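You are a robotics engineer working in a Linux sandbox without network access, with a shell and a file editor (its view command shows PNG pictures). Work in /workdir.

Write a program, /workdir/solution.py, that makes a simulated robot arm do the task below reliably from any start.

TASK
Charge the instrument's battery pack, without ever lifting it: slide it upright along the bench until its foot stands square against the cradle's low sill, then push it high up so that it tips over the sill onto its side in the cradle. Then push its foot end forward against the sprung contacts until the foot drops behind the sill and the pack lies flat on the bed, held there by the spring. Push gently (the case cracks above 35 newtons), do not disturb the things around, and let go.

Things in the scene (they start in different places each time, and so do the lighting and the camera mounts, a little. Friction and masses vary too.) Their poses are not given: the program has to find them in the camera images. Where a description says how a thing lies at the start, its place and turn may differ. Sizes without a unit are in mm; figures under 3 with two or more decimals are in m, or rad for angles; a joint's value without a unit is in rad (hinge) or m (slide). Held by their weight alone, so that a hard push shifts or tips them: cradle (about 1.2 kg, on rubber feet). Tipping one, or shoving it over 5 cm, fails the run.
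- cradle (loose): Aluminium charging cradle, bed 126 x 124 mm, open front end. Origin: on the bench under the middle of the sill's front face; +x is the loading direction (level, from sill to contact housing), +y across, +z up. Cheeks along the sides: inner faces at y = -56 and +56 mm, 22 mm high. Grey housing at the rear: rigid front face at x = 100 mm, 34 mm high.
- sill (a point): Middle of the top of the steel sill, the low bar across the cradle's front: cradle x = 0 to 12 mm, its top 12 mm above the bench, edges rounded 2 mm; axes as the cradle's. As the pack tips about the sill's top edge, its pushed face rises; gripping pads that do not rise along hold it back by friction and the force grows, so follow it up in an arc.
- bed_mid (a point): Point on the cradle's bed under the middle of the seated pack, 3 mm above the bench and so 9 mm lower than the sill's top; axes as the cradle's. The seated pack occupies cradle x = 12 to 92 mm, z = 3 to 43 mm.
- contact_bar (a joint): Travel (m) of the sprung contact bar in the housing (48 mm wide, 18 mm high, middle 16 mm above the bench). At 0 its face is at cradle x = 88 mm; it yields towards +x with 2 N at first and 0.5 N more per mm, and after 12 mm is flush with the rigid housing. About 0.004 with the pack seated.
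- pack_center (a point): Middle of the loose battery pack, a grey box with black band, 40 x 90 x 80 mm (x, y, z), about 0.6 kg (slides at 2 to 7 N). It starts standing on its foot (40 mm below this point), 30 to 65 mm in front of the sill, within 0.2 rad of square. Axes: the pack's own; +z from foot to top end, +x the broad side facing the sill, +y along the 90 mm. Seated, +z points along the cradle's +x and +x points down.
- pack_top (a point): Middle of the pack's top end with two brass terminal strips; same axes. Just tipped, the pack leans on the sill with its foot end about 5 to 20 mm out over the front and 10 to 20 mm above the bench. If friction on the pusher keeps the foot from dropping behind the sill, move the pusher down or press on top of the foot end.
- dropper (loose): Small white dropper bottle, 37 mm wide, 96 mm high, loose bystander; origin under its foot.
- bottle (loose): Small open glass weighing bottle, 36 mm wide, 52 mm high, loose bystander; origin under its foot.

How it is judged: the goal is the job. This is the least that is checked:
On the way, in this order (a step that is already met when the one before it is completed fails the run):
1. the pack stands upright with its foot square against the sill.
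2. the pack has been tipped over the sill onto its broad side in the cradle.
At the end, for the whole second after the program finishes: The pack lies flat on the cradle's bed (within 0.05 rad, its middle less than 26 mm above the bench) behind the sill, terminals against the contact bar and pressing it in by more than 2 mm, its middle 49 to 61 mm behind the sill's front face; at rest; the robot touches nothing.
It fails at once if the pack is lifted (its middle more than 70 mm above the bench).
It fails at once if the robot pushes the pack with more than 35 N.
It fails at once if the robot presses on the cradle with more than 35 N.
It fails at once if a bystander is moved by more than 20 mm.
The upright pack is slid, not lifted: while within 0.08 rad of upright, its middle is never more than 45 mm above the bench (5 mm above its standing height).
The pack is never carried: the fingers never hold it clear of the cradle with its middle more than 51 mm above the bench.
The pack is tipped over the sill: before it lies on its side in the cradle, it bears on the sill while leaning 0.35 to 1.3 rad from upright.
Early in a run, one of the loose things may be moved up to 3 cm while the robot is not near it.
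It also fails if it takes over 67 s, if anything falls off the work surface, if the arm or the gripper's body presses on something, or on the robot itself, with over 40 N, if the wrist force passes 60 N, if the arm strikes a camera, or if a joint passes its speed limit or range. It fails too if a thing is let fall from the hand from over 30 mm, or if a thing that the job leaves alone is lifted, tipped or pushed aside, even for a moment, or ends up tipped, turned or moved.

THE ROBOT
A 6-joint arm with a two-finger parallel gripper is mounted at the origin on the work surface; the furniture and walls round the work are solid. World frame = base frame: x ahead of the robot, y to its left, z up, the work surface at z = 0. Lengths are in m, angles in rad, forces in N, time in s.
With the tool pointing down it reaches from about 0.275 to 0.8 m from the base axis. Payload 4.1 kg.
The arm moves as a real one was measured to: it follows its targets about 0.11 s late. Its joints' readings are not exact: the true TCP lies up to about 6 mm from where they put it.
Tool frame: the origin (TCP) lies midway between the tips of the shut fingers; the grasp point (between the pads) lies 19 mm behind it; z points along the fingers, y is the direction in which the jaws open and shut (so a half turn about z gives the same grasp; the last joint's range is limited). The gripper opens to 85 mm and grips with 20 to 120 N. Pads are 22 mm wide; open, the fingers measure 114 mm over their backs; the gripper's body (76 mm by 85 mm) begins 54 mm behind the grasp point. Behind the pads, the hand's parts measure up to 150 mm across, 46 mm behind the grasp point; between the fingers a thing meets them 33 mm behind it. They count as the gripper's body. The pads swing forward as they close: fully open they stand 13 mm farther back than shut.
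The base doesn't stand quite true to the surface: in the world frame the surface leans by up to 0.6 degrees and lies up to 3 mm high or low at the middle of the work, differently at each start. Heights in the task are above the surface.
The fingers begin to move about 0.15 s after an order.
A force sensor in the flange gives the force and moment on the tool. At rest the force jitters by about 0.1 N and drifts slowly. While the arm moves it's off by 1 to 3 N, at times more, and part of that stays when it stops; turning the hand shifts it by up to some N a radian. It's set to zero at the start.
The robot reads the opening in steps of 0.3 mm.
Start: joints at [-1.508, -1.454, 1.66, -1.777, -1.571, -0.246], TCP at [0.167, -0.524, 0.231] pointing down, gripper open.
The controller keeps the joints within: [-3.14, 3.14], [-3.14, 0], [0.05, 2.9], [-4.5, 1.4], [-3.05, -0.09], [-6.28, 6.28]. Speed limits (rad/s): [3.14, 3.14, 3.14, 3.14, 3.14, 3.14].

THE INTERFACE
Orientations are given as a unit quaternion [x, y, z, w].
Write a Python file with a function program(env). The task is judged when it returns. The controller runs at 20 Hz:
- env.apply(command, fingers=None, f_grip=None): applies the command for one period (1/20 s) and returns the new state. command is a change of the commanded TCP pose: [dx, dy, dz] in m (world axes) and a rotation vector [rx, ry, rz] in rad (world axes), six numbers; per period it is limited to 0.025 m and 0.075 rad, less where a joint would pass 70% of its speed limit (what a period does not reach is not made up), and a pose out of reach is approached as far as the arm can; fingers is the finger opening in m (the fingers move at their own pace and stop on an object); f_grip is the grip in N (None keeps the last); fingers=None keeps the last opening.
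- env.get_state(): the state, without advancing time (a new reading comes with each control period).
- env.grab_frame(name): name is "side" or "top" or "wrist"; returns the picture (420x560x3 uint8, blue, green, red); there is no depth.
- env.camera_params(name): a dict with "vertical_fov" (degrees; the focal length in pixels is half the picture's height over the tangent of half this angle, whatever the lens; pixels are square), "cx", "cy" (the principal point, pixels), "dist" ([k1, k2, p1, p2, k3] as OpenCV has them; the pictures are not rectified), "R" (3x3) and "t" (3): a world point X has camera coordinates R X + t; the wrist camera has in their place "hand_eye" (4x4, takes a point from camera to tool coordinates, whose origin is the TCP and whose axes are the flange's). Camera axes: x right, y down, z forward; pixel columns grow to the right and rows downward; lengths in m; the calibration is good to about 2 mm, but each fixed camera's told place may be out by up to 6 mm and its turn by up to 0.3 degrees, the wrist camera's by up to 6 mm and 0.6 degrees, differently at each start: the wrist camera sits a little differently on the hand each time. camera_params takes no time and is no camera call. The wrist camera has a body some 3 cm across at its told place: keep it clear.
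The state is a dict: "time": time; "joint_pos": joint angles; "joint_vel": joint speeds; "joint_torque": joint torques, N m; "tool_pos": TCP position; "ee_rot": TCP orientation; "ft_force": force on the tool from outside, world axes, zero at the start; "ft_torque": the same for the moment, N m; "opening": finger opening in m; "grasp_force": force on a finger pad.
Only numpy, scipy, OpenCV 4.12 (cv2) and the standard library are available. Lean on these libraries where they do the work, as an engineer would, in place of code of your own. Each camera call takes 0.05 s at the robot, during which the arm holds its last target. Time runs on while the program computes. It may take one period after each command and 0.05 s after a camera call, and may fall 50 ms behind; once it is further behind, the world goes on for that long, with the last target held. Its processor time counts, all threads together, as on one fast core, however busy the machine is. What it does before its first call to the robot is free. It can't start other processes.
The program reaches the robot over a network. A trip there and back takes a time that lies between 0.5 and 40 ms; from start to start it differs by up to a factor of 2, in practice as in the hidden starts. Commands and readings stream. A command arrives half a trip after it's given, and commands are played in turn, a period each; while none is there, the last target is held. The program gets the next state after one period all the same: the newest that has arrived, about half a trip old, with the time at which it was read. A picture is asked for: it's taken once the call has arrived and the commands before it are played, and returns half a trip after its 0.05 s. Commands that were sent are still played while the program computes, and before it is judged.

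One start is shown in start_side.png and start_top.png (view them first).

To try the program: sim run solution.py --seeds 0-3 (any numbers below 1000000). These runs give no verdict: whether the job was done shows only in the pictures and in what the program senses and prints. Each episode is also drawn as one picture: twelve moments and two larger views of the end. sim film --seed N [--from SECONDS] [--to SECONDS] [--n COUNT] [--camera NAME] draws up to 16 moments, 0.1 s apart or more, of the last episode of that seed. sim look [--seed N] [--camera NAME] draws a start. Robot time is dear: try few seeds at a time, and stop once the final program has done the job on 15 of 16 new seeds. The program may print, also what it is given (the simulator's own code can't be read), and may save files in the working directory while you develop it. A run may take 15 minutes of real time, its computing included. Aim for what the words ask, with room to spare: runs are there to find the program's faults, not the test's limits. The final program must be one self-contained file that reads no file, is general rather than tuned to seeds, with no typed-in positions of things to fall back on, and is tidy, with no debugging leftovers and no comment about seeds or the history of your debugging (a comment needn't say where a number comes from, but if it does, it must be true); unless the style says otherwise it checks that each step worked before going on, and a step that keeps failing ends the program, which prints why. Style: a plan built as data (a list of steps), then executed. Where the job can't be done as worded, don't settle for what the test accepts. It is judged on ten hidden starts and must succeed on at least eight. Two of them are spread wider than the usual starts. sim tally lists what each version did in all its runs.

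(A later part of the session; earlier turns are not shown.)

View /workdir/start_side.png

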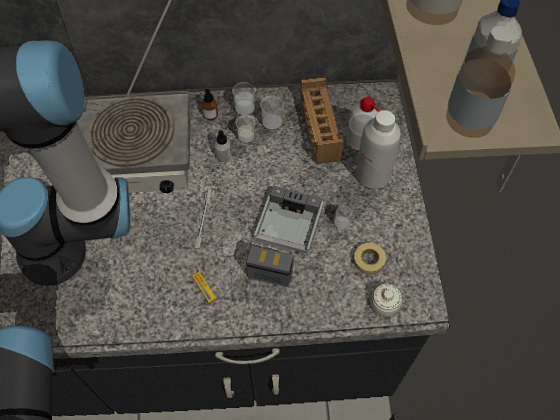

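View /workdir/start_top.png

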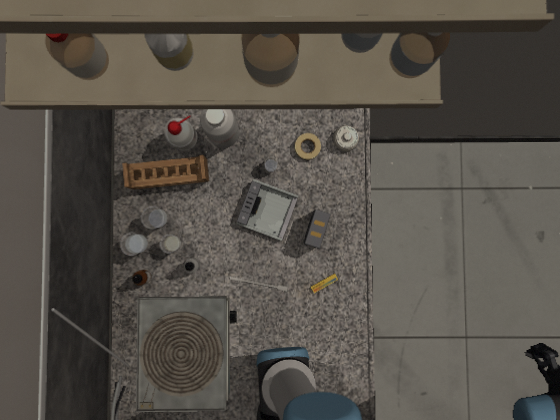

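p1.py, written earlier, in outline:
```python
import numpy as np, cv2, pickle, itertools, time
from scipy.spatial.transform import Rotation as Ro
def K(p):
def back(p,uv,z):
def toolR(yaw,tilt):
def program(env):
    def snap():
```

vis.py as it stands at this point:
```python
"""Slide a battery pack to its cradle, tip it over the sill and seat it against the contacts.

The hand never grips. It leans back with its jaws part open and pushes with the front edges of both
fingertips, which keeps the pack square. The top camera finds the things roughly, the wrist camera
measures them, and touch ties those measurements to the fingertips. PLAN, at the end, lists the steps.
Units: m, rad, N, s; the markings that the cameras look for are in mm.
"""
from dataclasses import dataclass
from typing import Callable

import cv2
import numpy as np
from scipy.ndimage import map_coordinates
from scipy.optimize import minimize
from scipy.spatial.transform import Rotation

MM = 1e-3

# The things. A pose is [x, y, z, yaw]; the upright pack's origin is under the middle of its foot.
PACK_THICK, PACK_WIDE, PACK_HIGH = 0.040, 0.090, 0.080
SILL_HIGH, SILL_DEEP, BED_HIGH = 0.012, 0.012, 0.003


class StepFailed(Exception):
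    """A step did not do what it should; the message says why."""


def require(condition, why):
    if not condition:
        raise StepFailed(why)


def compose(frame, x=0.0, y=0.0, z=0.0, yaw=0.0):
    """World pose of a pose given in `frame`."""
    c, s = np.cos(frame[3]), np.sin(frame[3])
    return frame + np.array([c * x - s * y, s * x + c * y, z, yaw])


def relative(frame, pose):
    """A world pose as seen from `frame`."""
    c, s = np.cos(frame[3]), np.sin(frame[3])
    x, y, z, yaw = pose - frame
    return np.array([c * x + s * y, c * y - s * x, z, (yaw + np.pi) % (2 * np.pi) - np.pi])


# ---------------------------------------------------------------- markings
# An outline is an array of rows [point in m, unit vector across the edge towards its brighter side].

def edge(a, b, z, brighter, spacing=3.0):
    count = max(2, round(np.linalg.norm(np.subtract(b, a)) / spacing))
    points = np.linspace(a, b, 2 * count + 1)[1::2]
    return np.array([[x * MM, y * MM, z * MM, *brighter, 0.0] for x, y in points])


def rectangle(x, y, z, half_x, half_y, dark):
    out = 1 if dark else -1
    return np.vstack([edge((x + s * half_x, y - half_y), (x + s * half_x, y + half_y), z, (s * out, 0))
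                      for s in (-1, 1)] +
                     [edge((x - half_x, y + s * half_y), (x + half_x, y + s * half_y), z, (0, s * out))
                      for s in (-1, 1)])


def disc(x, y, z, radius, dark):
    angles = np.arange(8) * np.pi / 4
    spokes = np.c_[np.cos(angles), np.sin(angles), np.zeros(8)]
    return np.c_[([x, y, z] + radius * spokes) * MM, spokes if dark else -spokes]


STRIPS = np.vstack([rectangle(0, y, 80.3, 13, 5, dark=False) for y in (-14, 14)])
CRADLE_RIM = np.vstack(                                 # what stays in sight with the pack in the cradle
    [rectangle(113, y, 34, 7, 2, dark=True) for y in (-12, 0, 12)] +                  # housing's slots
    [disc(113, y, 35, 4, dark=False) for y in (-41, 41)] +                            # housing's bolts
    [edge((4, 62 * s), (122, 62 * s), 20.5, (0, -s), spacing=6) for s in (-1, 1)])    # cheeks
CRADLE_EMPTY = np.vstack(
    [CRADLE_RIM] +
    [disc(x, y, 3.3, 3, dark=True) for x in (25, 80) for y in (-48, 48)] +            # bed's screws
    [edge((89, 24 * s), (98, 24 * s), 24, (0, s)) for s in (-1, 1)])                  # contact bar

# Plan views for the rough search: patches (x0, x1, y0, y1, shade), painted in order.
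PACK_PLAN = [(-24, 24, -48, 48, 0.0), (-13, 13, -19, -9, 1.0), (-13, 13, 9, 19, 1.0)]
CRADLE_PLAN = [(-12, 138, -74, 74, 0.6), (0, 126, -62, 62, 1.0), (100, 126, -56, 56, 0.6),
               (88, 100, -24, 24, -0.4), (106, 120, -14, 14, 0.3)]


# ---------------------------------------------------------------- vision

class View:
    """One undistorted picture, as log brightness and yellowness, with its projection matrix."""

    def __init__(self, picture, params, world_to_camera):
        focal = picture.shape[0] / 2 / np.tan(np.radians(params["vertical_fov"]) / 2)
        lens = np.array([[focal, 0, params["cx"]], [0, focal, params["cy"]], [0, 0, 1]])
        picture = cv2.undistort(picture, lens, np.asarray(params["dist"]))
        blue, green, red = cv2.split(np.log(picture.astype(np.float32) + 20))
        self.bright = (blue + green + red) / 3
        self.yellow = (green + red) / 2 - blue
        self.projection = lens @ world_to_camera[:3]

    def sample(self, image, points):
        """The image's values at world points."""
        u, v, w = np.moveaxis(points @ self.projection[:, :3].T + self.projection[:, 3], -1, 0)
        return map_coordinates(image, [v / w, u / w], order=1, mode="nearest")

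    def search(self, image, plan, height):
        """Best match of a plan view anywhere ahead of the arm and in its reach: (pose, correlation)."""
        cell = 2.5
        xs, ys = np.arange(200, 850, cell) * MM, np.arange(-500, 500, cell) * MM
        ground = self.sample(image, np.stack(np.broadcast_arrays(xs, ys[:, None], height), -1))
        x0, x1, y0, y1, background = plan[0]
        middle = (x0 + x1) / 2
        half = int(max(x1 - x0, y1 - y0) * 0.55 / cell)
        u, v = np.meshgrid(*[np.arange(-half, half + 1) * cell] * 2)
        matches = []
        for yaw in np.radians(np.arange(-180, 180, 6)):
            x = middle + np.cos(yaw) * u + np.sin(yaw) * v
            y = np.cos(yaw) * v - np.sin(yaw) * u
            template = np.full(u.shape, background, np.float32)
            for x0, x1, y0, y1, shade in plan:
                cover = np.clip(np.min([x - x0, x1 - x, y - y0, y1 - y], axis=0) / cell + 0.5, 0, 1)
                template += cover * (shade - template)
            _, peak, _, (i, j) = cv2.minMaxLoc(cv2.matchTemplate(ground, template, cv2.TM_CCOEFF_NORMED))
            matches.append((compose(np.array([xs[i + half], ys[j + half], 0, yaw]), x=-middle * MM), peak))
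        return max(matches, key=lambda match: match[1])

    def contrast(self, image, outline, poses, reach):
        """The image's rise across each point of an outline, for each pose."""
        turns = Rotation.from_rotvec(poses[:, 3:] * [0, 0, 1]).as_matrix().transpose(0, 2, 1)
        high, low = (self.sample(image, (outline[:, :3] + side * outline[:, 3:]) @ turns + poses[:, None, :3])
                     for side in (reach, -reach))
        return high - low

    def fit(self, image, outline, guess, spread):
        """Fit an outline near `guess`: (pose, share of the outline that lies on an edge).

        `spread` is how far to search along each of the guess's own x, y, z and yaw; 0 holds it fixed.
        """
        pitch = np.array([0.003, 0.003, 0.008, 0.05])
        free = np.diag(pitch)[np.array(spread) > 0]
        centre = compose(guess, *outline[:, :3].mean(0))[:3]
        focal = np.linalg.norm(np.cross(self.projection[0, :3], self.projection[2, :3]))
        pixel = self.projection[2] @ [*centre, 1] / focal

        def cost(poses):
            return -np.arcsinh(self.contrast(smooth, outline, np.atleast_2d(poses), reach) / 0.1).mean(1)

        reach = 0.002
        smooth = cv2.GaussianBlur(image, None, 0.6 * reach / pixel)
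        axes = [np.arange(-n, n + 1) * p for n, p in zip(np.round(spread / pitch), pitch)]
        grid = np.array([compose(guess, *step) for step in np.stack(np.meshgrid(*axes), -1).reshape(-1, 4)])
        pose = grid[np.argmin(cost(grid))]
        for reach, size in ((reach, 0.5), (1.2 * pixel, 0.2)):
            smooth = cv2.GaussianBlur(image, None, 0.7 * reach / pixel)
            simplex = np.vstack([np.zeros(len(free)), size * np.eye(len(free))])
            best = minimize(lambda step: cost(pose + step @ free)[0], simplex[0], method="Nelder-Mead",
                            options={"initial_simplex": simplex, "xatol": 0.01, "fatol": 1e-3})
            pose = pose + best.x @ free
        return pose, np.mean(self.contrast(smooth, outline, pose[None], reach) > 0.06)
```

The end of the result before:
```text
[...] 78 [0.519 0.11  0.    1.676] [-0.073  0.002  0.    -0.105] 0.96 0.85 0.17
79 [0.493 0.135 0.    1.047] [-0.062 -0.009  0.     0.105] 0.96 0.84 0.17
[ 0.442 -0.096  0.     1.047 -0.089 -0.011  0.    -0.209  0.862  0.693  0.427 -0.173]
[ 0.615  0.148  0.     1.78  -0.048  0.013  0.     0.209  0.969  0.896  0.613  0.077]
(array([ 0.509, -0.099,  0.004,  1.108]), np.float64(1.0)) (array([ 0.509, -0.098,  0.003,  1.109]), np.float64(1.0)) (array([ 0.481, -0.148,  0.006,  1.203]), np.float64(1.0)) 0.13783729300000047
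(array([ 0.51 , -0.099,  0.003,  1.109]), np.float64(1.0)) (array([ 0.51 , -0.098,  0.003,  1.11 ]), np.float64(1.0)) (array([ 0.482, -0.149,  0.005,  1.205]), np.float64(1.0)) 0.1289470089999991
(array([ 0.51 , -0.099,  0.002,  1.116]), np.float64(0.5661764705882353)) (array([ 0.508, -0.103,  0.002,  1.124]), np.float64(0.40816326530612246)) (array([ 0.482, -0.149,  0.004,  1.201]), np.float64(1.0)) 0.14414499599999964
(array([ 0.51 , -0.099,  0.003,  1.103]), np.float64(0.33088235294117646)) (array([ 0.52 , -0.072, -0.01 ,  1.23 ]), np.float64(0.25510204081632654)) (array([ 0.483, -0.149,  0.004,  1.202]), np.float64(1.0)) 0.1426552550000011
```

```bash
cd /workdir; cat > arm.py <<'E'


# ---------------------------------------------------------------- the arm

PERIOD = 0.05
LEAN = 0.44                         # the hand leans back, so that only the fingertips meet the pack
OPENING = 0.050
PUSHER = (0.011, 0.0, -0.003)       # midway between the fingertips' front edges, in the tool frame
HEEL_BACK, HEEL_DOWN = 0.022 * np.cos(LEAN), 0.022 * np.sin(LEAN)   # their rear edges, from there
TRAVEL_HIGH = 0.115                 # pusher height that clears the upright pack
TRAVEL, PUSH, CREEP = 0.20, 0.025, 0.008    # speeds
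FORCE_LIMIT = 20.0


class Arm:
    """Moves the pusher through poses [x, y, z, yaw]; it pushes along the pose's +x."""

    def __init__(self, env):
        self.env = env
        self.state = env.get_state()
        self.position = np.array(self.state["tool_pos"])            # commanded TCP
        self.turn = Rotation.from_quat(self.state["ee_rot"])
        self.offset = np.array(PUSHER)
        self.zero = np.zeros(3)

    @property
    def pose(self):
        """Commanded pusher pose."""
        ahead = self.turn.apply([1, 0, 0])
        return np.append(self.position + self.turn.apply(self.offset), np.arctan2(ahead[1], ahead[0]))

    @property
    def force(self):
        return self.state["ft_force"] - self.zero

    def correct(self, x=0.0, z=0.0):
        """Note that the pusher is this much further ahead and higher than was thought."""
        self.offset += self.turn.inv().apply((compose(self.pose, x=x, z=z) - self.pose)[:3])

    def command(self, position, turn):
        change = np.r_[position - self.position, (turn * self.turn.inv()).as_rotvec()]
        self.state = self.env.apply(change, fingers=OPENING)
        self.position, self.turn = position, turn

    def rest(self, seconds=0.3):
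        for _ in range(round(seconds / PERIOD)):
            self.command(self.position, self.turn)

    def tare(self):
        self.zero = np.array(self.state["ft_force"])

    def tool_at(self, pose):
        turn = Rotation.from_euler("ZYX", [pose[3], -LEAN, np.pi])
        return pose[:3] - turn.apply(self.offset), turn

    def move(self, *poses):
        """Move through free space, easing from pose to pose, and come to rest."""
        for pose in poses:
            start, first = self.position, self.turn
            end, last = self.tool_at(pose)
            swing = (last * first.inv()).as_rotvec()
            seconds = 0.25 + max(np.linalg.norm(end - start) / TRAVEL, np.linalg.norm(swing) / 0.9)
            for s in np.linspace(0, 1, round(seconds / PERIOD) + 1)[1:]:
                s = s * s * (3 - 2 * s)
                self.command(start + s * (end - start), Rotation.from_rotvec(s * swing) * first)
        self.rest()
        require(np.linalg.norm(self.state["tool_pos"] - self.position) < 0.002, "the arm fell short of its target")

    def travel(self, pose):
        """Move to a pose by way of a height that clears the pack, and zero the force there."""
        up, over = self.pose, pose.copy()
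        up[2], over[2] = max(up[2], TRAVEL_HIGH), max(over[2], TRAVEL_HIGH)
        self.move(*[via for via, end in ((up, self.pose), (over, pose)) if via[2] > end[2]], pose)
        self.tare()

    def push(self, path, speed, limit=FORCE_LIMIT):
        """Follow poses at a steady speed. Stops early and returns True if the force passes `limit`."""
        path = np.vstack([self.pose, path])
        path[:, 3] = np.unwrap(path[:, 3])
        along = np.r_[0, np.cumsum(np.linalg.norm(np.diff(path, axis=0) * [1, 1, 1, PACK_WIDE / 2], axis=1))]
        stopped = False
        for s in np.linspace(0, along[-1], int(along[-1] / speed / PERIOD) + 2)[1:]:
            self.command(*self.tool_at(np.array([np.interp(s, along, column) for column in path.T])))
            stopped = np.linalg.norm(self.force) > limit
            if stopped:
                self.command(np.array(self.state["tool_pos"]), self.turn)   # the target ran ahead of the arm
                break
        self.rest()
        return stopped

    def top_view(self):
        params = self.env.camera_params("top")
        return View(self.env.grab_frame("top"), params, np.c_[params["R"], params["t"]])

    def wrist_view(self):
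        params = self.env.camera_params("wrist")
        picture = self.env.grab_frame("wrist")
        state = self.env.get_state()
        tool = np.eye(4)
        tool[:3] = np.c_[Rotation.from_quat(state["ee_rot"]).as_matrix(), state["tool_pos"]]
        return View(picture, params, np.linalg.inv(tool @ params["hand_eye"]))
E
cat > job.py <<'E'


class Job:
    def __init__(self, env):
        self.arm = Arm(env)

    def find(self):
        view = self.arm.top_view()
        self.pack, a = view.search(view.yellow, PACK_PLAN, PACK_HIGH)
        self.cradle, b = view.search(view.bright, CRADLE_PLAN, 0.02)
        if abs(relative(self.cradle, self.pack)[3]) > np.pi / 2:
            self.pack[3] += np.pi
        goal = self.lookout()
        mid = (self.arm.pose+goal)/2
        self.arm.move(mid, goal)

    def lookout(self):
        x = relative(self.cradle, self.pack)[0]
        return compose(self.cradle * [1,1,0,1], x=x + 0.0, z=0.19)

    def survey(self):
        self.arm.travel(self.lookout())
        view = self.arm.wrist_view()
        self.cradle, a = view.fit(view.bright, CRADLE_EMPTY, self.cradle, (.045, .045, .003, .15))
        self.pack[2] = self.cradle[2]
        self.pack, b = view.fit(view.yellow, STRIPS, self.pack, (.045, .045, 0, .15))
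        print('survey', self.cradle, relative(self.cradle, self.pack), a, b)

    def gauge(self):
        arm = self.arm
        top = compose(self.pack, x=HEEL_BACK, z=PACK_HIGH + HEEL_DOWN)
        arm.travel(compose(top, z=0.013))
        require(arm.push(compose(top, z=-0.012), CREEP, 3.0), 'no top')
        arm.correct(z=top[2] - arm.pose[2])
        print('offset', arm.offset)

    def track(self):
        view = self.arm.wrist_view()
        self.pack, b = view.fit(view.yellow, STRIPS, self.pack, (.018, .012, 0, .1))
        print('  track', relative(self.cradle, self.pack), relative(self.arm.pose, self.pack), b, self.arm.force)

    def slide(self):
        arm = self.arm
        goal = compose(self.cradle, x=-PACK_THICK / 2 - 0.004)
        ahead, aside, _, _ = relative(self.pack, goal)
        slope = np.clip(aside / max(ahead, 0.001), -.7, .7)
        face = compose(self.pack, x=-PACK_THICK / 2, z=HEEL_DOWN + 0.003)
        arm.travel(compose(face, x=-0.016, y=-0.016 * slope))
        self.track()
        before = self.pack
        for x in np.arange(-0.004, 0.014, 0.004):
            arm.push(compose(face, x=x, y=x * slope), PUSH)
            self.track()
            if relative(before, self.pack)[0] > 0.0015:
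                break
        arm.correct(x=relative(arm.pose, self.pack)[0] - PACK_THICK / 2)
        print('offset', arm.offset)
        for _ in range(12):
            ahead, aside, _, turn = relative(self.pack, goal)
            if ahead < 0.0015:
                break
            share = 1 / np.ceil(ahead / 0.014)
            x = share * ahead
            nxt = compose(self.pack, x, np.clip(share * aside, -.7 * x, .7 * x), 0, np.clip(turn, -10 * x, 10 * x))
            hold = relative(self.pack, arm.pose)
            arm.push(compose(nxt, *hold[:3]), PUSH)
            self.track()
        drag = np.linalg.norm(arm.force)
        _, y, z, _ = relative(self.cradle, arm.pose)
        print('stop', drag, arm.push(compose(self.cradle, -PACK_THICK + 0.003, y, z), CREEP, 11), relative(self.cradle, arm.pose))
        self.track()
        arm.move(compose(arm.pose, x=-0.008))
        self.track()

    def tip(self):
        arm = self.arm
        y = relative(self.cradle, self.pack)[1]
        up = 0.068 - SILL_HIGH
        arc = [compose(self.cradle, up * np.sin(a) - PACK_THICK * np.cos(a), y, SILL_HIGH + up * np.cos(a) + PACK_THICK * np.sin(a)) for a in np.linspace(0, 0.95, 20)]
        arm.travel(compose(arc[0], x=-0.008))
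        print(arm.push(arc, PUSH))
        arm.travel(compose(self.cradle, x=-.03, z=.14))
        arm.wrist_view()

    def home(self):
        arm = self.arm
        arm.travel(compose(self.cradle, x=-.035, z=.032))
        print(arm.push(compose(self.cradle, x=.005, z=.032), PUSH))
        print(arm.push(compose(self.cradle, x=.0165, z=.031), CREEP, 14), relative(self.cradle, arm.pose))
        print(arm.push(compose(arm.pose, z=-.008), CREEP*2, 18))
        arm.move(compose(arm.pose, x=-.012, z=.003))
        arm.travel(compose(self.cradle, x=-.03, z=.14))
        arm.wrist_view()
        top = compose(self.cradle, x=.025+HEEL_BACK, z=.043+HEEL_DOWN)
        arm.travel(compose(top, z=.014))
        print(arm.push(compose(top, z=-.004), CREEP, 6), relative(top, arm.pose))
        arm.travel(compose(self.cradle, x=-.0, z=.115))
        arm.wrist_view()

def program(env):
    j = Job(env)
    for f in (j.find, j.survey, j.gauge, j.survey, j.slide, j.survey, j.tip, j.home):
        print(f.__name__, round(j.arm.state['time'],2))
        f()
E
cat > log.py <<'E'


import pickle as _pk
np.set_printoptions(precision=4, suppress=True, linewidth=170)
_program = program
class _Env:
    def __init__(s, env): s.e = env; s.log = []; s.frames = []
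    def __getattr__(s, n): return getattr(s.e, n)
    def apply(s, *a, **k):
        st = s.e.apply(*a, **k); s.log.append(st); return st
    def grab_frame(s, n):
        im = s.e.grab_frame(n); s.frames.append((n, im, s.e.get_state())); return im
def program(env):
    e = _Env(env); P = {n: env.camera_params(n) for n in ('top', 'wrist')}
    tag = '%d' % (abs(P['top']['t'][1]) * 1e6); print('tag', tag)
    try: _program(e)
    finally: _pk.dump((P, e.log, e.frames), open('d/r_%s.pkl' % tag, 'wb'))
E
cat vis.py arm.py job.py log.py > dev.py; sim run dev.py --seeds 0-1; python3 -c "import matplotlib"
```

```text
seed 0: ran (40.83 s, 0.97 s of it while the program computed)
  peaks (forces smoothed over 0.04 s; joint_speed as a share of its limit): {'wrist_N': 12.57, 'joint_speed': 0.29}
  printed:
    tag 546321
    find 0.0
    survey 3.74
    survey [ 0.5083 -0.0987  0.0033  1.108 ] [-0.057   0.0023  0.      0.0945] 1.0 1.0
    gauge 4.29
    offset [ 0.0111  0.     -0.0031]
    survey 8.03
    survey [ 0.5084 -0.0989  0.0035  1.1081] [-0.0568  0.0024  0.      0.0958] 1.0 1.0
    slide 9.32
      track [-0.0555  0.      0.      0.095 ] [ 0.0371 -0.0052 -0.0124 -0.0008] 1.0 [0. 0. 0.]
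      track [-0.0554  0.      0.      0.0943] [ 0.0252 -0.0032 -0.0124 -0.0015] 1.0 [ 0.1512 -0.1522 -0.2413]
      track [-0.0554  0.0001  0.      0.0948] [ 0.0212 -0.0024 -0.0124 -0.0011] 1.0 [ 0.7603  0.2631 -0.0928]
      track [-0.0554  0.      0.      0.0949] [ 0.0172 -0.0018 -0.0124 -0.0009] 1.0 [ 0.2506 -0.6241  0.0262]
      track [-0.0539 -0.      0.      0.1011] [ 0.0147 -0.0013 -0.0124  0.0053] 1.0 [-1.038  -2.204   0.3004]
    offset [ 0.0062 -0.     -0.0054]
      track [-0.0439  0.0001  0.      0.0079] [ 0.02   -0.0013 -0.0124  0.0059] 1.0 [-1.1291 -1.4575 -0.1576]
      track [-0.034   0.      0.      0.0044] [ 0.02   -0.0014 -0.0124  0.0044] 1.0 [-1.6341 -2.0124  0.7756]
      track [-0.024   0.0001  0.      0.0045] [ 0.02   -0.0014 -0.0124  0.0045] 1.0 [-1.7478 -1.8281  1.463 ]
    stop 2.9217966979085745 False [-0.037   0.0015  0.0124  0.    ]
      track [-0.0179 -0.0001  0.      0.0035] [ 0.0191 -0.0016 -0.0124  0.0035] 1.0 [-5.2375 -7.9741  2.2137]
      track [-0.018  -0.0001  0.      0.0046] [ 0.027  -0.0017 -0.0124  0.0046] 1.0 [-0.0223  0.8364 -0.2437]
    survey 18.37
    survey [ 0.5092 -0.0978  0.0035  1.1108] [-0.0204  0.0022  0.      0.0012] 1.0 1.0
    tip 20.15
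    False
    home 26.38
    False
    False [ 0.0165 -0.      0.031   0.    ]
    False
    True [ 0.     -0.0001  0.0006  0.    ]
seed 1: ran (42.59 s, 0.88 s of it while the program computed)
  peaks (forces smoothed over 0.04 s; joint_speed as a share of its limit): {'wrist_N': 11.73, 'joint_speed': 0.31}
  printed:
    tag 511410
    find 0.0
    survey 4.54
    survey [0.5047 0.1199 0.     1.7594] [-0.0746 -0.0015  0.     -0.033 ] 0.9926470588235294 1.0
    gauge 5.09
    offset [ 0.0102 -0.     -0.0014]
    survey 8.57
    survey [ 0.5045  0.1198 -0.0002  1.7584] [-0.0745 -0.0017  0.     -0.0326] 0.9926470588235294 1.0
    slide 9.92
      track [-0.0725 -0.0029  0.     -0.0335] [ 0.038  -0.0001 -0.0124 -0.001 ] 1.0 [0. 0. 0.]
      track [-0.0728 -0.0029  0.     -0.0323] [ 0.0257 -0.0009 -0.0124  0.0003] 1.0 [-0.0855  0.0898  0.2613]
      track [-0.0728 -0.0029  0.     -0.0341] [ 0.0217 -0.0011 -0.0124 -0.0015] 1.0 [ 0.3774 -0.3398  0.1894]
      track [-0.0729 -0.0029  0.     -0.0347] [ 0.0176 -0.0015 -0.0124 -0.0021] 1.0 [ 0.3578 -0.143  -0.6824]
      track [-0.07   -0.0028  0.     -0.028 ] [ 0.0165 -0.0015 -0.0124  0.0046] 1.0 [ 0.1317 -1.7986 -0.6276]
    offset [ 0.0071 -0.     -0.0029]
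      track [-0.0585 -0.002   0.      0.0042] [ 0.02   -0.0015 -0.0124  0.0042] 1.0 [ 0.8064 -1.8203 -0.8292]
      track [-0.047  -0.0012  0.      0.005 ] [ 0.02   -0.0014 -0.0124  0.005 ] 1.0 [ 0.2647 -2.0085 -0.2933]
      track [-0.0355 -0.0005  0.      0.0045] [ 0.02   -0.0014 -0.0124  0.0045] 1.0 [ 0.3038 -1.8503 -0.4396]
      track [-0.024   0.0001  0.      0.0047] [ 0.02   -0.0014 -0.0124  0.0047] 1.0 [ 0.5891 -1.5917 -0.1657]
    stop 1.7053296008698715 False [-0.037   0.0015  0.0124  0.    ]
      track [-0.0178  0.      0.      0.0002] [ 0.0192 -0.0015 -0.0124  0.0002] 0.9583333333333334 [ 0.9934 -8.1394 -0.027 ]
      track [-0.0179  0.      0.      0.0012] [ 0.0271 -0.0015 -0.0124  0.0012] 0.9791666666666666 [-0.0429 -0.0212 -0.4371]
    survey 20.02
    survey [0.5045 0.1205 0.0004 1.76  ] [-0.02    0.0015  0.      0.001 ] 0.9926470588235294 1.0
    tip 21.8
    False
    home 28.08
    False
    False [ 0.0165 -0.      0.031   0.    ]
    False
    True [ 0.     -0.0001 -0.0001  0.    ]
seed 0 drawn, picture: /workdir/pics/film_6_0.png
seed 1 drawn, picture: /workdir/pics/film_6_1.png
2 run
Traceback (most recent call last):
  File "<string>", line 1, in <module>
    import matplotlib
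ModuleNotFoundError: No module named 'matplotlib'
```

View /workdir/pics/film_6_0.png

```bash
cd /workdir; cat > plot.py <<'E'
import sys,pickle,cv2,numpy as np
from scipy.spatial.transform import Rotation as R
rows=[];ims=[]
for tag in sys.argv[1:]:
    P,L,F=pickle.load(open(f'd/r_{tag}.pkl','rb'))
    t=np.array([s['time'] for s in L]);f=np.array([s['ft_force'] for s in L]);p=np.array([s['tool_pos'] for s in L])
    a=R.from_quat(L[-1]['ee_rot']).apply([1,0,0]);Q=R.from_euler('z',-np.arctan2(a[1],a[0]))
    i=np.searchsorted(t,6);f=Q.apply(f-f[i]);p=Q.apply(p-p[-1]*[1,1,0])
    im=np.full((400,1900,3),255,np.uint8);k=1900/t[-1]
    for v in range(-15,20,5):cv2.line(im,(0,200-v*12),(1900,200-v*12),(210,)*3);cv2.putText(im,str(v),(0,200-v*12),0,.4,0)
    for v in range(0,int(t[-1]),2):cv2.putText(im,str(v),(int(v*k),395),0,.4,0)
    for y,c in ((f[:,0],(0,0,255)),(f[:,1],(0,180,0)),(f[:,2],(255,0,0)),(p[:,0]*100,(0,160,220)),(p[:,2]*100,(0,0,0))):
        cv2.polylines(im,[np.c_[t*k,200-y*12].astype(np.int32)],False,c)
    rows.append(im);ims.append(np.hstack([x[1] for x in F[-3:]]))
cv2.imwrite('f.png',np.vstack(rows));cv2.imwrite('m.png',np.vstack(ims))
E
python3 plot.py 546321 511410
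```

View /workdir/f.png

View /workdir/m.png

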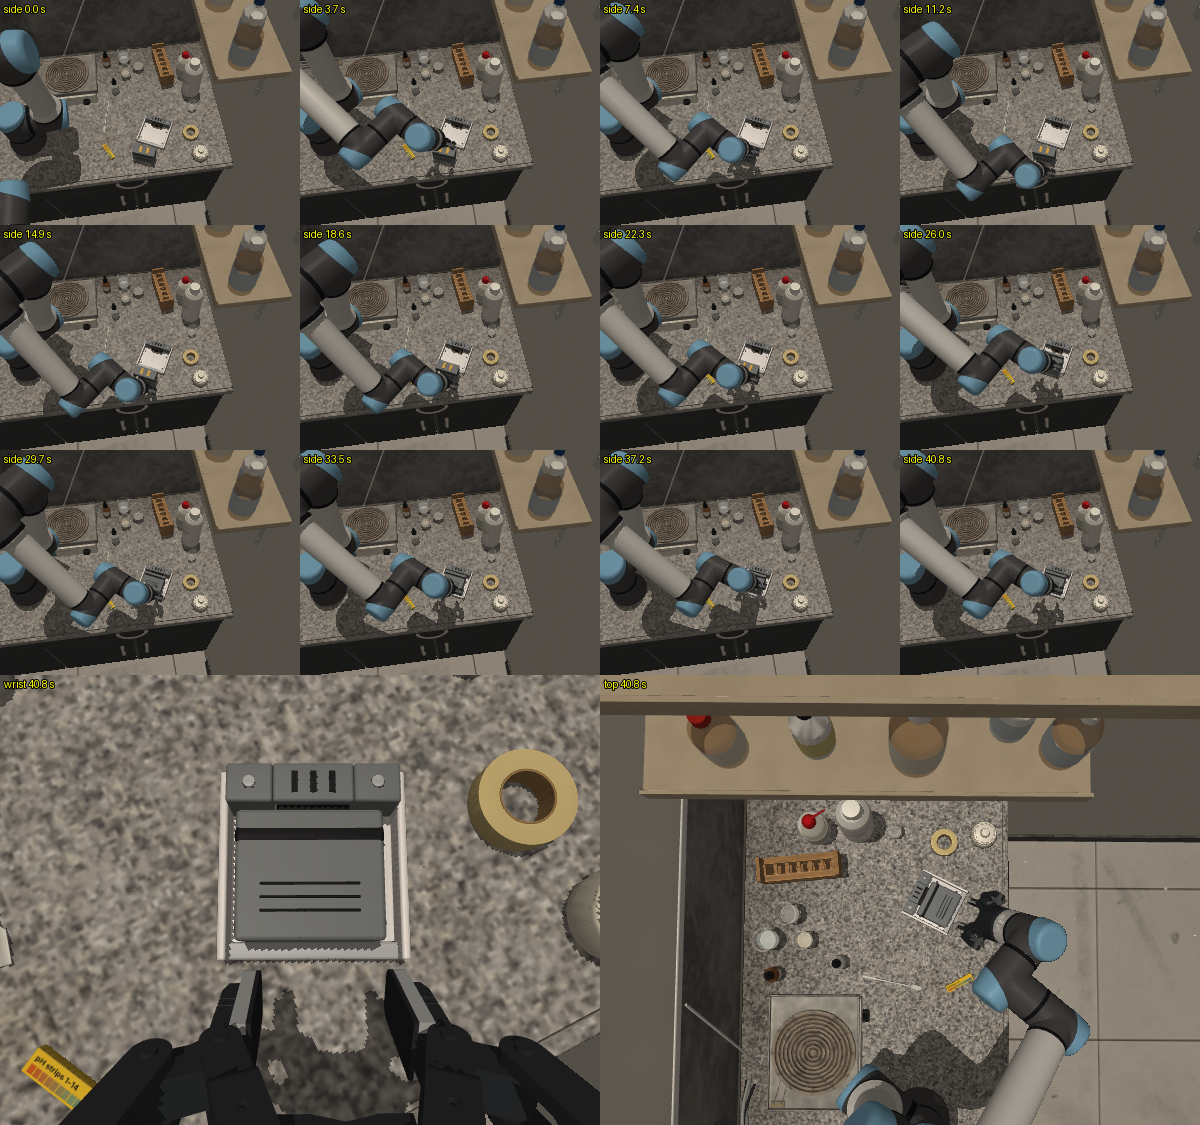

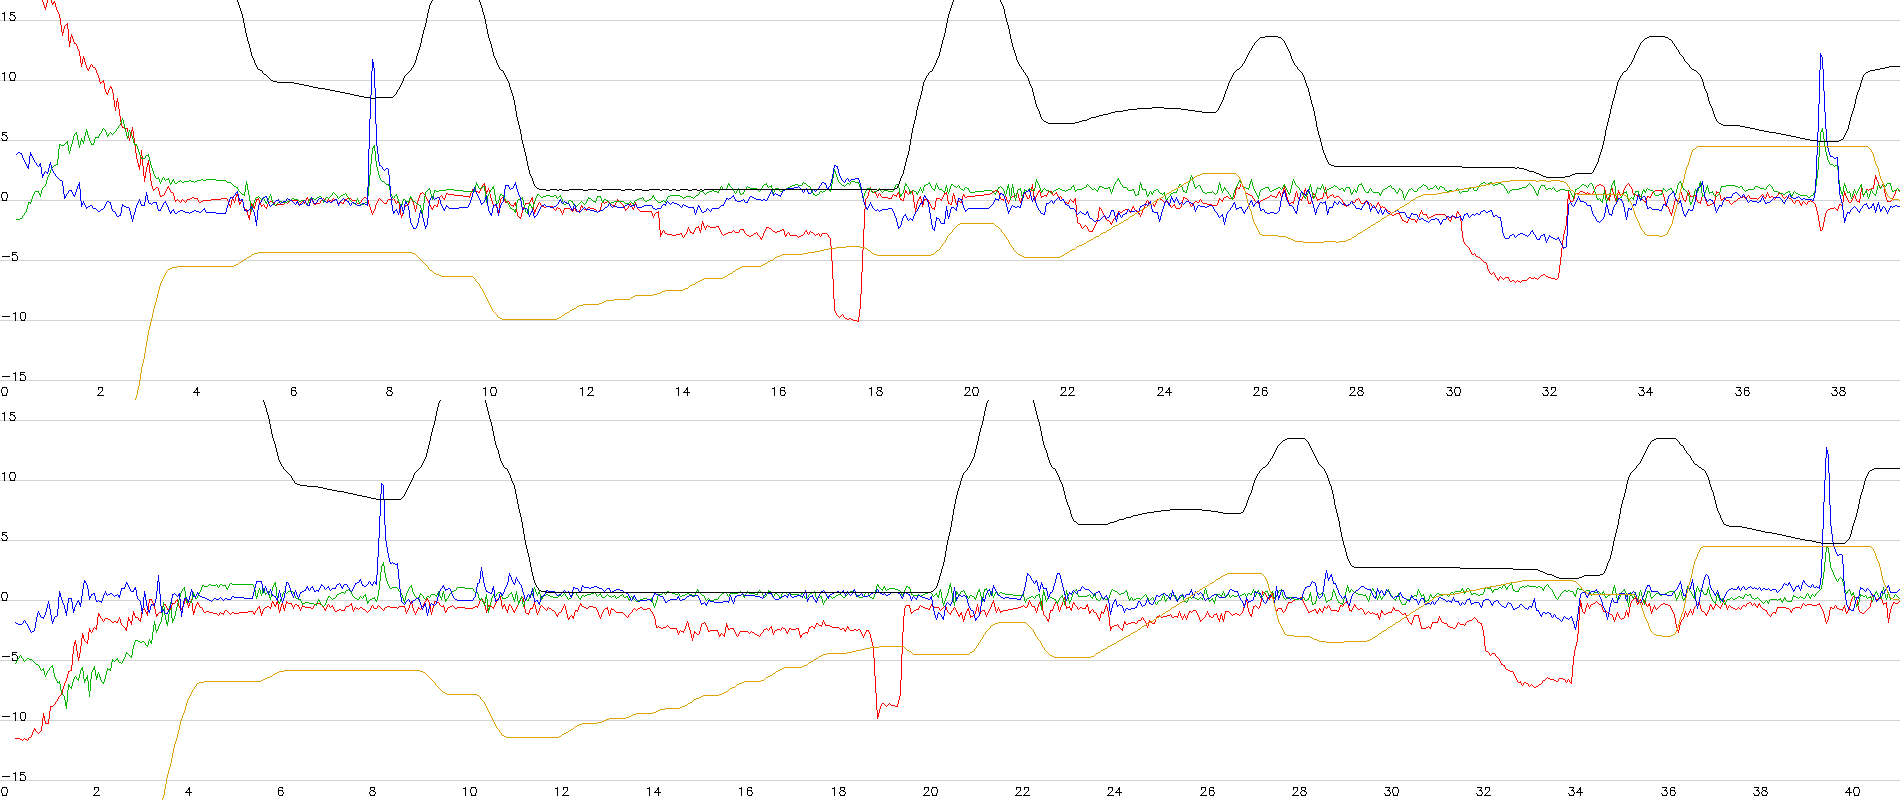

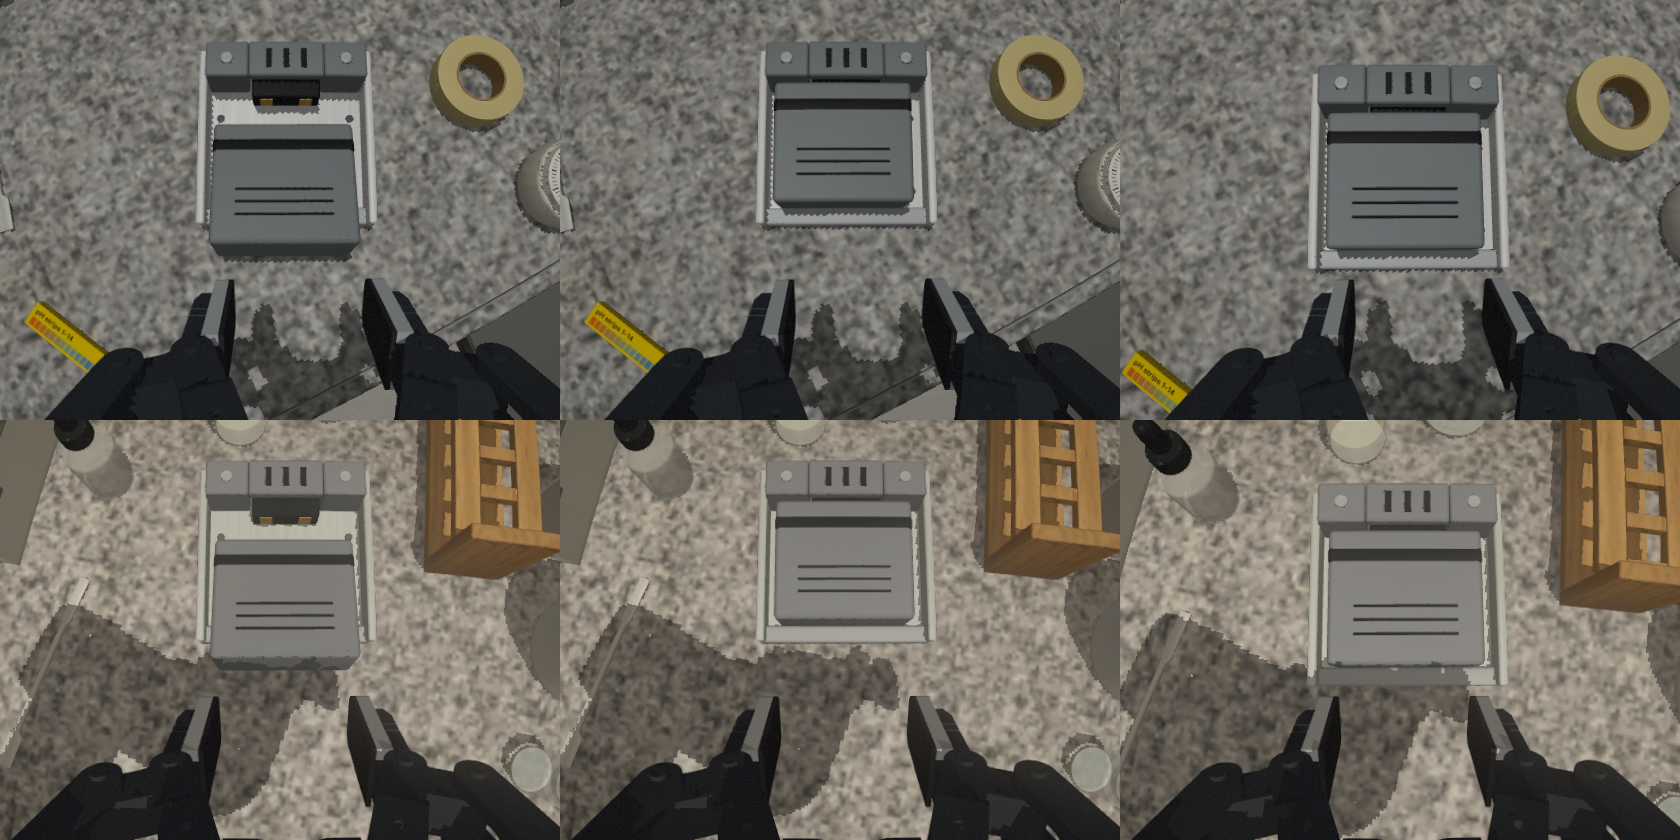

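```bash
cd /workdir; cat > t2.py <<'E'
from vis import *
import pickle
from p1 import back
np.set_printoptions(precision=4,suppress=True,linewidth=150)
def view(P,f):
    s=f[2];T=np.eye(4);T[:3,:3]=Rotation.from_quat(s['ee_rot']).as_matrix();T[:3,3]=s['tool_pos']
    return View(f[1],P['wrist'],np.linalg.inv(T@P['wrist']['hand_eye']))
for tag,c in (('546321',[0.5092,-0.0978,0.0035,1.1108]),('511410',[0.5045,0.1205,0.0004,1.76])):
    P,L,F=pickle.load(open(f'd/r_{tag}.pkl','rb'))
    if tag=='546321':print('wall',back(P['top'],[(450,135)],-.9),back(P['side'],[(450,312),(410,170)],0))
    for f in F[-3:]:
        v=view(P,f);c1,q=v.fit(v.bright,CRADLE_RIM,np.array(c),(.009,.009,.003,.05));print(c1,q)
    xs=np.arange(0,100,.1);b=v.sample(v.bright,np.array([[compose(c1,x*MM,y*MM,.0432)[:3] for x in xs] for y in range(-15,15)]));b=np.exp(b).mean(0)
    th=(np.median(b)+b[700:800].min())/2+8;print(xs[np.nonzero(np.diff(b>th))[0]])
    x0=xs[330+np.argmin(b[330:420])];ys=np.arange(-50,50,.1);b=np.exp(v.sample(v.bright,np.array([compose(c1,x0*MM,y*MM,.0432)[:3] for y in ys])));print(ys[np.nonzero(np.diff(b>th))[0]])
E
python3 t2.py
```

```text
Traceback (most recent call last):
  File "/workdir/t2.py", line 10, in <module>
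    if tag=='546321':print('wall',back(P['top'],[(450,135)],-.9),back(P['side'],[(450,312),(410,170)],0))
                                                                      ~^^^^^^^^
KeyError: 'side'
```

```bash
cd /workdir; sed -i "s/,back(P\['side'\].*$/)/" t2.py; python3 t2.py
```

```text
wall [[ 0.8688 -0.6765 -0.9   ]]
[ 0.51   -0.0974  0.0029  1.1101] 1.0
[ 0.51   -0.0974  0.0029  1.1099] 1.0
[ 0.5104 -0.0975  0.0033  1.1106] 1.0
[ 9.8 12.  28.4 30.2 36.4 38.3 44.4 46.3 71.8 79.3 90.1 96.5]
[-27.6  32.6]
[ 0.5048  0.1218 -0.0006  1.7604] 1.0
[ 0.5047  0.1218 -0.0006  1.7601] 1.0
[0.5048 0.1215 0.0001 1.7598] 0.9897959183673469
[ 0.7  9.6 11.9 28.5 30.4 36.6 38.4 44.6 46.5 71.8 79.5 90.1 96. ]
[-46.8 -28.3  32. ]
```

```bash
cd /workdir; python3 - <<'E'
s=open('vis.py').read()
s=s.replace('''
# Plan views''','''
BROAD_SIDE = np.vstack([rectangle(24, 0, 43, 4, 42, dark=True)[:56]] +
                       [rectangle(x, 0, 43, 1, 30, dark=True) for x in (-22, -14, -6)])

# Plan views''')
s=s.replace('''
BROAD_SIDE = np.vstack([rectangle(24, 0, 43, 4, 42, dark=True)[:56]] +
                       [rectangle(x, 0, 43, 1, 30, dark=True) for x in (-22, -14, -6)])
''','''PACK_FLAT = np.vstack(                                  # lying on the bed: origin on the bench under its middle
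    [edge((24 + 4 * s, -42), (24 + 4 * s, 42), 43, (s, 0)) for s in (-1, 1)] +        # black band
    [rectangle(x, 0, 43, 1, 30, dark=True) for x in (-22, -14, -6)])                  # grooves
PACK_LEANING = pitched(PACK_FLAT, 0.15, (PACK_HIGH / 2, 0, BED_HIGH))                 # foot end up on the sill
''')
s=s.replace('''STRIPS = np''','''def pitched(outline, angle, pivot):
    turn = Rotation.from_euler("y", angle)
    return np.c_[turn.apply(outline[:, :3] - pivot) + pivot, turn.apply(outline[:, 3:])]


STRIPS = np''')
open('vis.py','w').write(s)
s=open('arm.py').read()
s=s.replace('''    def tare(self):
        self.zero = np.array(self.state["ft_force"])

''','').replace("        self.tare()\n",'        self.zero = np.array(self.state["ft_force"])\n')
s=s.replace('''        return self.state["ft_force"] - self.zero''','''        """Size of the force on the hand since it was last zeroed."""
        return np.linalg.norm(self.state["ft_force"] - self.zero)''').replace("np.linalg.norm(self.force) > limit","self.force > limit")
s=s.replace("FORCE_LIMIT = 20.0","TOUCH_FORCE, FORCE_LIMIT = 6.0, 16.0")
s=s.replace('''    def top_view''','''    def feel_height(self, spot):
        """Press the fingertips' rear edges on a level face; return how far above `spot` they met it."""
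        level = compose(spot, x=HEEL_BACK, z=HEEL_DOWN)
        self.travel(compose(level, z=0.015))
        require(self.push(compose(level, z=-0.013), CREEP, TOUCH_FORCE), "the fingertips did not meet the pack")
        height = self.pose[2] - level[2]
        self.move(compose(self.pose, z=0.005))
        return height

    def back_off(self):
        self.move(compose(self.pose, x=-0.010, z=0.002))

    def top_view''')
open('arm.py','w').write(s)
E
cat > job.py <<'E'


# ---------------------------------------------------------------- the job

LOOK_HIGH = 0.19                    # pusher heights: to look at pack and cradle together,
SLIDE_HIGH = HEEL_DOWN + 0.003      # to slide the pack without tipping it,
NUDGE_HIGH = 0.025                  # to slide it along its width,
TIP_HIGH = 0.068                    # to tip it,
HOME_HIGH = 0.031                   # and to push its foot end
STAND_OFF = 0.016                   # room left when the fingers come down next to the pack
MAX_SLANT = 0.6                     # sideways per forward travel that the fingertips' friction is asked for
MAX_CURVE = 10.0                    # turn per forward travel, rad/m
MIN_CORRELATION, MIN_OUTLINE = 0.5, 0.75


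class Job:
    """The steps, and the latest poses of cradle and pack as the cameras see them."""

    def __init__(self, env):
        self.arm = Arm(env)
        self.cradle = self.pack = None

    def pack_in_cradle(self):
        return relative(self.cradle, self.pack)

    def describe_pack(self):
        x, y, _, yaw = self.pack_in_cradle()
        return f"pack's middle at cradle x {x / MM:.1f} mm, y {y / MM:.1f} mm, turned {yaw:.3f} rad"

    # Looking

    def find(self):
        view = self.arm.top_view()
        self.pack, match = view.search(view.yellow, PACK_PLAN, PACK_HIGH)
        require(match > MIN_CORRELATION, "the top camera does not show the pack")
        self.cradle, match = view.search(view.bright, CRADLE_PLAN, 0.02)
        require(match > MIN_CORRELATION, "the top camera does not show the cradle")
        if abs(self.pack_in_cradle()[3]) > np.pi / 2:       # the pack looks the same turned about
            self.pack[3] += np.pi

    def lookout(self):
        return compose(self.cradle, x=min(self.pack_in_cradle()[0], -0.025), z=LOOK_HIGH)

    def fit_cradle(self, view, outline):
        pose, share = view.fit(view.bright, outline, self.cradle, (0.045, 0.045, 0.003, 0.15))
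        require(share > MIN_OUTLINE, "the wrist camera does not show the cradle")
        self.cradle = pose

    def fit_upright(self, view, spread):
        self.pack[2] = self.cradle[2]
        pose, share = view.fit(view.yellow, STRIPS, self.pack, (spread, spread, 0, 0.2))
        require(share > MIN_OUTLINE, "the wrist camera does not show the pack upright")
        self.pack = pose

    def track(self):
        self.fit_upright(self.arm.wrist_view(), 0.018)

    def survey_upright(self):
        self.arm.travel(self.lookout())
        view = self.arm.wrist_view()
        self.fit_cradle(view, CRADLE_EMPTY)
        self.fit_upright(view, 0.048)

    def survey_lying(self, outline=PACK_LEANING):
        self.arm.travel(self.lookout())
        view = self.arm.wrist_view()
        self.fit_cradle(view, CRADLE_RIM)
        pose, share = view.fit(view.bright, outline, compose(self.cradle, x=0.036), (0.027, 0.015, 0, 0.15))
        require(share > MIN_OUTLINE, "the wrist camera does not show the pack on its side in the cradle")
        self.pack = pose

    # Moving

    def approach(self):
        goal = self.lookout()
        self.arm.move((self.arm.pose + goal) / 2, goal)     # the halfway pose settles which way the wrist turns

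    def gauge_height(self):
        self.arm.offset = np.array(PUSHER)
        self.arm.correct(z=-self.arm.feel_height(compose(self.pack, z=PACK_HIGH)))

    def way_to_sill(self):
        """The pose just short of the sill, as seen from the pack."""
        return relative(self.pack, compose(self.cradle, x=-PACK_THICK / 2 - 0.004))

    def is_lined_up(self):
        """Whether the pack can be steered between the cheeks in the room that is left."""
        x, y, _, _ = self.pack_in_cradle()
        return abs(y) < 0.005 + MAX_SLANT / 2 * max(-x - PACK_THICK / 2, 0)

    def line_up(self):
        """If need be, straddle a rear corner and push the pack's narrow side with one fingertip."""
        if self.is_lined_up():
            return
        shift = -self.pack_in_cradle()[1]
        way = np.sign(shift)

        def pusher(travelled, z=NUDGE_HIGH):
            fingertip = compose(self.pack, y=way * (travelled - PACK_WIDE / 2), z=z, yaw=way * 0.75)
            return compose(fingertip, y=way * OPENING / 2)

        self.arm.travel(pusher(-STAND_OFF, TRAVEL_HIGH))
        self.track()                                        # the camera's own error has turned with the hand
        require(not self.arm.push(pusher(-STAND_OFF), 2 * PUSH, TOUCH_FORCE), "no room beside the pack")
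        require(not self.arm.push(pusher(abs(shift)), PUSH), "the pack does not slide sideways")
        self.arm.move(pusher(abs(shift) - STAND_OFF))

    def engage(self):
        """Come up behind the pack's foot until the pack is seen to move, and note where that was."""
        ahead, aside, _, _ = self.way_to_sill()
        slant = np.clip(aside / max(ahead, MM), -MAX_SLANT, MAX_SLANT)
        face = compose(self.pack, x=-PACK_THICK / 2, z=SLIDE_HIGH)
        self.arm.travel(compose(face, -STAND_OFF, -STAND_OFF * slant))
        self.track()
        untouched = self.pack.copy()
        for x in np.arange(-0.003, 0.016, 0.0035):
            require(not self.arm.push(compose(face, x, x * slant), PUSH), "the pack does not slide")
            self.track()
            if relative(untouched, self.pack)[0] > MM:
                self.arm.correct(x=relative(self.arm.pose, self.pack)[0] - PACK_THICK / 2)
                return
        raise StepFailed("the fingertips did not reach the pack")

    def slide(self):
        """Steer the pack up to the sill in short pushes, then creep on until the sill is felt."""
        self.engage()
        for strokes_left in range(int(np.ceil(self.way_to_sill()[0] / 0.014)), 0, -1):
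            ahead, aside, _, turn = self.way_to_sill()
            x = max(ahead, 0) / strokes_left
            target = compose(self.pack, x, np.clip(aside / strokes_left, -MAX_SLANT * x, MAX_SLANT * x),
                             yaw=np.clip(turn, -MAX_CURVE * x, MAX_CURVE * x))
            hold = relative(self.pack, self.arm.pose)[:3]
            require(not self.arm.push(compose(target, *hold), PUSH), "the pack stuck on its way to the sill")
            self.track()
        y = relative(self.cradle, self.arm.pose)[1]
        self.arm.push(compose(self.cradle, 0.004 - PACK_THICK, y, SLIDE_HIGH), CREEP,
                      min(self.arm.force + 4.5, FORCE_LIMIT))
        self.arm.back_off()
        self.track()

    def tip(self):
        """Push high up, on the arc that the pushed point takes about the sill's edge, well past balance."""
        y, above = self.pack_in_cradle()[1], TIP_HIGH - SILL_HIGH
        arc = [compose(self.cradle, above * np.sin(lean) - PACK_THICK * np.cos(lean), y,
                       SILL_HIGH + above * np.cos(lean) + PACK_THICK * np.sin(lean))
               for lean in np.linspace(0, 0.95, 20)]
        self.arm.travel(compose(arc[0], x=-0.008))
        require(not self.arm.push(arc, PUSH), "the pack resists tipping")

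    def push_home(self):
        """Push the foot end past the sill, then move down with it so that friction does not hold it up."""
        x, y, _, _ = self.pack_in_cradle()
        foot, home = x - PACK_HIGH / 2, SILL_DEEP + 0.0045
        self.arm.travel(compose(self.cradle, foot - STAND_OFF, y, HOME_HIGH))
        require(not self.arm.push(compose(self.cradle, home - 0.008, y, HOME_HIGH), PUSH),
                "the pack jams short of the contacts")
        if self.arm.push(compose(self.cradle, home, y, HOME_HIGH), CREEP):
            self.arm.move(compose(self.arm.pose, x=-0.002))             # it has met the rigid housing
        self.arm.push(compose(self.arm.pose, z=-0.008), 2 * CREEP)      # ends early if the foot has landed
        self.arm.back_off()

    def press_down(self):
        """Press on top of the foot end, which also measures whether it has dropped."""
        y = self.pack_in_cradle()[1]
        proud = self.arm.feel_height(compose(self.cradle, SILL_DEEP + 0.012, y, BED_HIGH + PACK_THICK))
        require(abs(proud) < 0.003, f"the foot end stands {proud / MM:.1f} mm off its seated height")

    def let_go(self):
        self.arm.travel(self.lookout())

    # Checks

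    def check_found(self):
        x, y, _, yaw = self.pack_in_cradle()
        require(-0.16 < x < 0 and abs(y) < 0.08 and abs(yaw) < 0.7, "the pack is not in front of the sill")

    def check_unmoved(self):
        touched = self.pack.copy()
        self.survey_upright()
        require(np.hypot(*(self.pack - touched)[:2]) < 0.004, "the pack is not where it was felt for")

    def check_lined_up(self):
        self.survey_upright()
        require(self.is_lined_up(), "the pack stands too far to one side")

    def check_at_sill(self):
        close_up = self.pack.copy()
        self.survey_upright()
        self.arm.correct(x=relative(close_up, self.pack)[0])    # later steps go by views from the lookout
        x, y, _, yaw = self.pack_in_cradle()
        require(abs(x + PACK_THICK / 2) < 0.002 and abs(y) < 0.008 and abs(yaw) < 0.03,
                f"not square against the sill: {self.describe_pack()}")

    def check_tipped(self):
        self.survey_lying()
        _, y, _, yaw = self.pack_in_cradle()
        require(abs(y) < 0.012 and abs(yaw) < 0.2, f"askew in the cradle: {self.describe_pack()}")

    def check_seated(self):
        self.survey_lying(PACK_FLAT)
        x, _, _, yaw = self.pack_in_cradle()
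        require(-0.002 < x - SILL_DEEP - PACK_HIGH / 2 < 0.007 and abs(yaw) < 0.05,
                f"not seated against the contacts: {self.describe_pack()}")


# ---------------------------------------------------------------- the plan

@dataclass(frozen=True)
class Step:
    name: str
    act: Callable
    check: Callable
    look_again: Callable    # refreshes the poses before another try


PLAN = [
    Step("find pack and cradle", Job.find, Job.check_found, Job.find),
    Step("look at them closely", Job.approach, Job.survey_upright, Job.find),
    Step("feel the pack's height", Job.gauge_height, Job.check_unmoved, Job.survey_upright),
    Step("line the pack up", Job.line_up, Job.check_lined_up, Job.survey_upright),
    Step("slide it against the sill", Job.slide, Job.check_at_sill, Job.survey_upright),
    Step("tip it over the sill", Job.tip, Job.check_tipped, Job.survey_upright),
    Step("push it home", Job.push_home, Job.press_down, Job.survey_lying),
    Step("let go", Job.let_go, Job.check_seated, Job.survey_lying),
]
TRIES = 3
LAST_RETRY = 53.0           # after this time there is none left for another try


def carry_out(job, step):
    """Try a step until its check passes; return whether it did."""
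    for attempt in range(TRIES):
        try:
            if attempt:
                job.arm.back_off()
                step.look_again(job)
            step.act(job)
            step.check(job)
            print(f"{job.arm.state['time']:4.1f} s  {step.name}: done; {job.describe_pack()}")
            return True
        except StepFailed as why:
            print(f"{job.arm.state['time']:4.1f} s  {step.name}: try {attempt + 1} failed: {why}")
            if job.arm.state["time"] > LAST_RETRY:
                break
    return False


def program(env):
    job = Job(env)
    for step in PLAN:
        if not carry_out(job, step):
            print(f"Stopped: could not {step.name}.")
            job.arm.back_off()
            return
    print("The pack is seated.")
E
cat > build.sh <<'E'
cat vis.py arm.py job.py > solution.py; cat solution.py log.py > dev.py
E
cat >> log.py <<'E'
_c = Arm.correct
def _corr(s, x=0., z=0.): print('   correct x %.1f z %.1f' % (x*1e3, z*1e3), end=''); _c(s, x, z)
Arm.correct = _corr
_f = Arm.feel_height
def _feel(s, p): h = _f(s, p); print('   felt %.1f' % (h*1e3), end=''); return h
Arm.feel_height = _feel
_fit = View.fit
def _fit2(s, *a):
    r = _fit(s, *a)
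    if r[1] < .93: print('   share %.2f n=%d' % (r[1], len(a[1])))
    return r
View.fit = _fit2
E
sh build.sh
cat > t3.py <<'E'
from solution import *
from t2 import view,pickle
for tag,c in (('546321',[0.5092,-0.0978,0.0035,1.1108]),('511410',[0.5045,0.1205,0.0004,1.76])):
    P,L,F=pickle.load(open(f'd/r_{tag}.pkl','rb'))
    for f in F[-3:-1]:
        v=view(P,f);c1,q=v.fit(v.bright,CRADLE_RIM,np.array(c),(.045,.045,.003,.15))
        for o in (PACK_LEANING,PACK_FLAT):
          for d in (0,.001,.002):
            p,q=v.fit(v.bright,o,compose(c1,x=.036+d,y=d),(.027,.015,0,.15));print(relative(c1,p),round(q,2),end=' ')
          print()
E
python3 t3.py | tail -8
```

```text
[0.0181 0.0024 0.     0.0005] 1.0 [0.0181 0.0024 0.     0.0003] 1.0 [0.0181 0.0024 0.     0.0004] 1.0 
[0.0255 0.0023 0.     0.0005] 1.0 [0.0255 0.0023 0.     0.0003] 1.0 [0.0255 0.0023 0.     0.0003] 1.0 
[0.0433 0.0028 0.     0.0012] 1.0 [0.0433 0.0027 0.     0.0004] 1.0 [0.0433 0.0028 0.     0.0009] 1.0 
[0.0515 0.0026 0.     0.0009] 1.0 [0.0515 0.0025 0.     0.0007] 1.0 [0.0515 0.0025 0.     0.0009] 1.0 
[0.0196 0.0018 0.     0.0008] 1.0 [0.0196 0.0018 0.     0.0008] 1.0 [0.0196 0.0018 0.     0.001 ] 1.0 
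[ 0.0271  0.0023  0.     -0.0003] 0.97 [ 0.0271  0.0023  0.     -0.0003] 0.97 [ 0.0271  0.0023  0.     -0.0003] 0.97 
[ 0.0432  0.0019  0.     -0.0011] 1.0 [ 0.0432  0.0019  0.     -0.0012] 1.0 [ 0.0432  0.0019  0.     -0.0011] 1.0 
[0.0514 0.0018 0.     0.0004] 1.0 [0.0514 0.0018 0.     0.0004] 1.0 [0.0514 0.0018 0.     0.0003] 1.0
```

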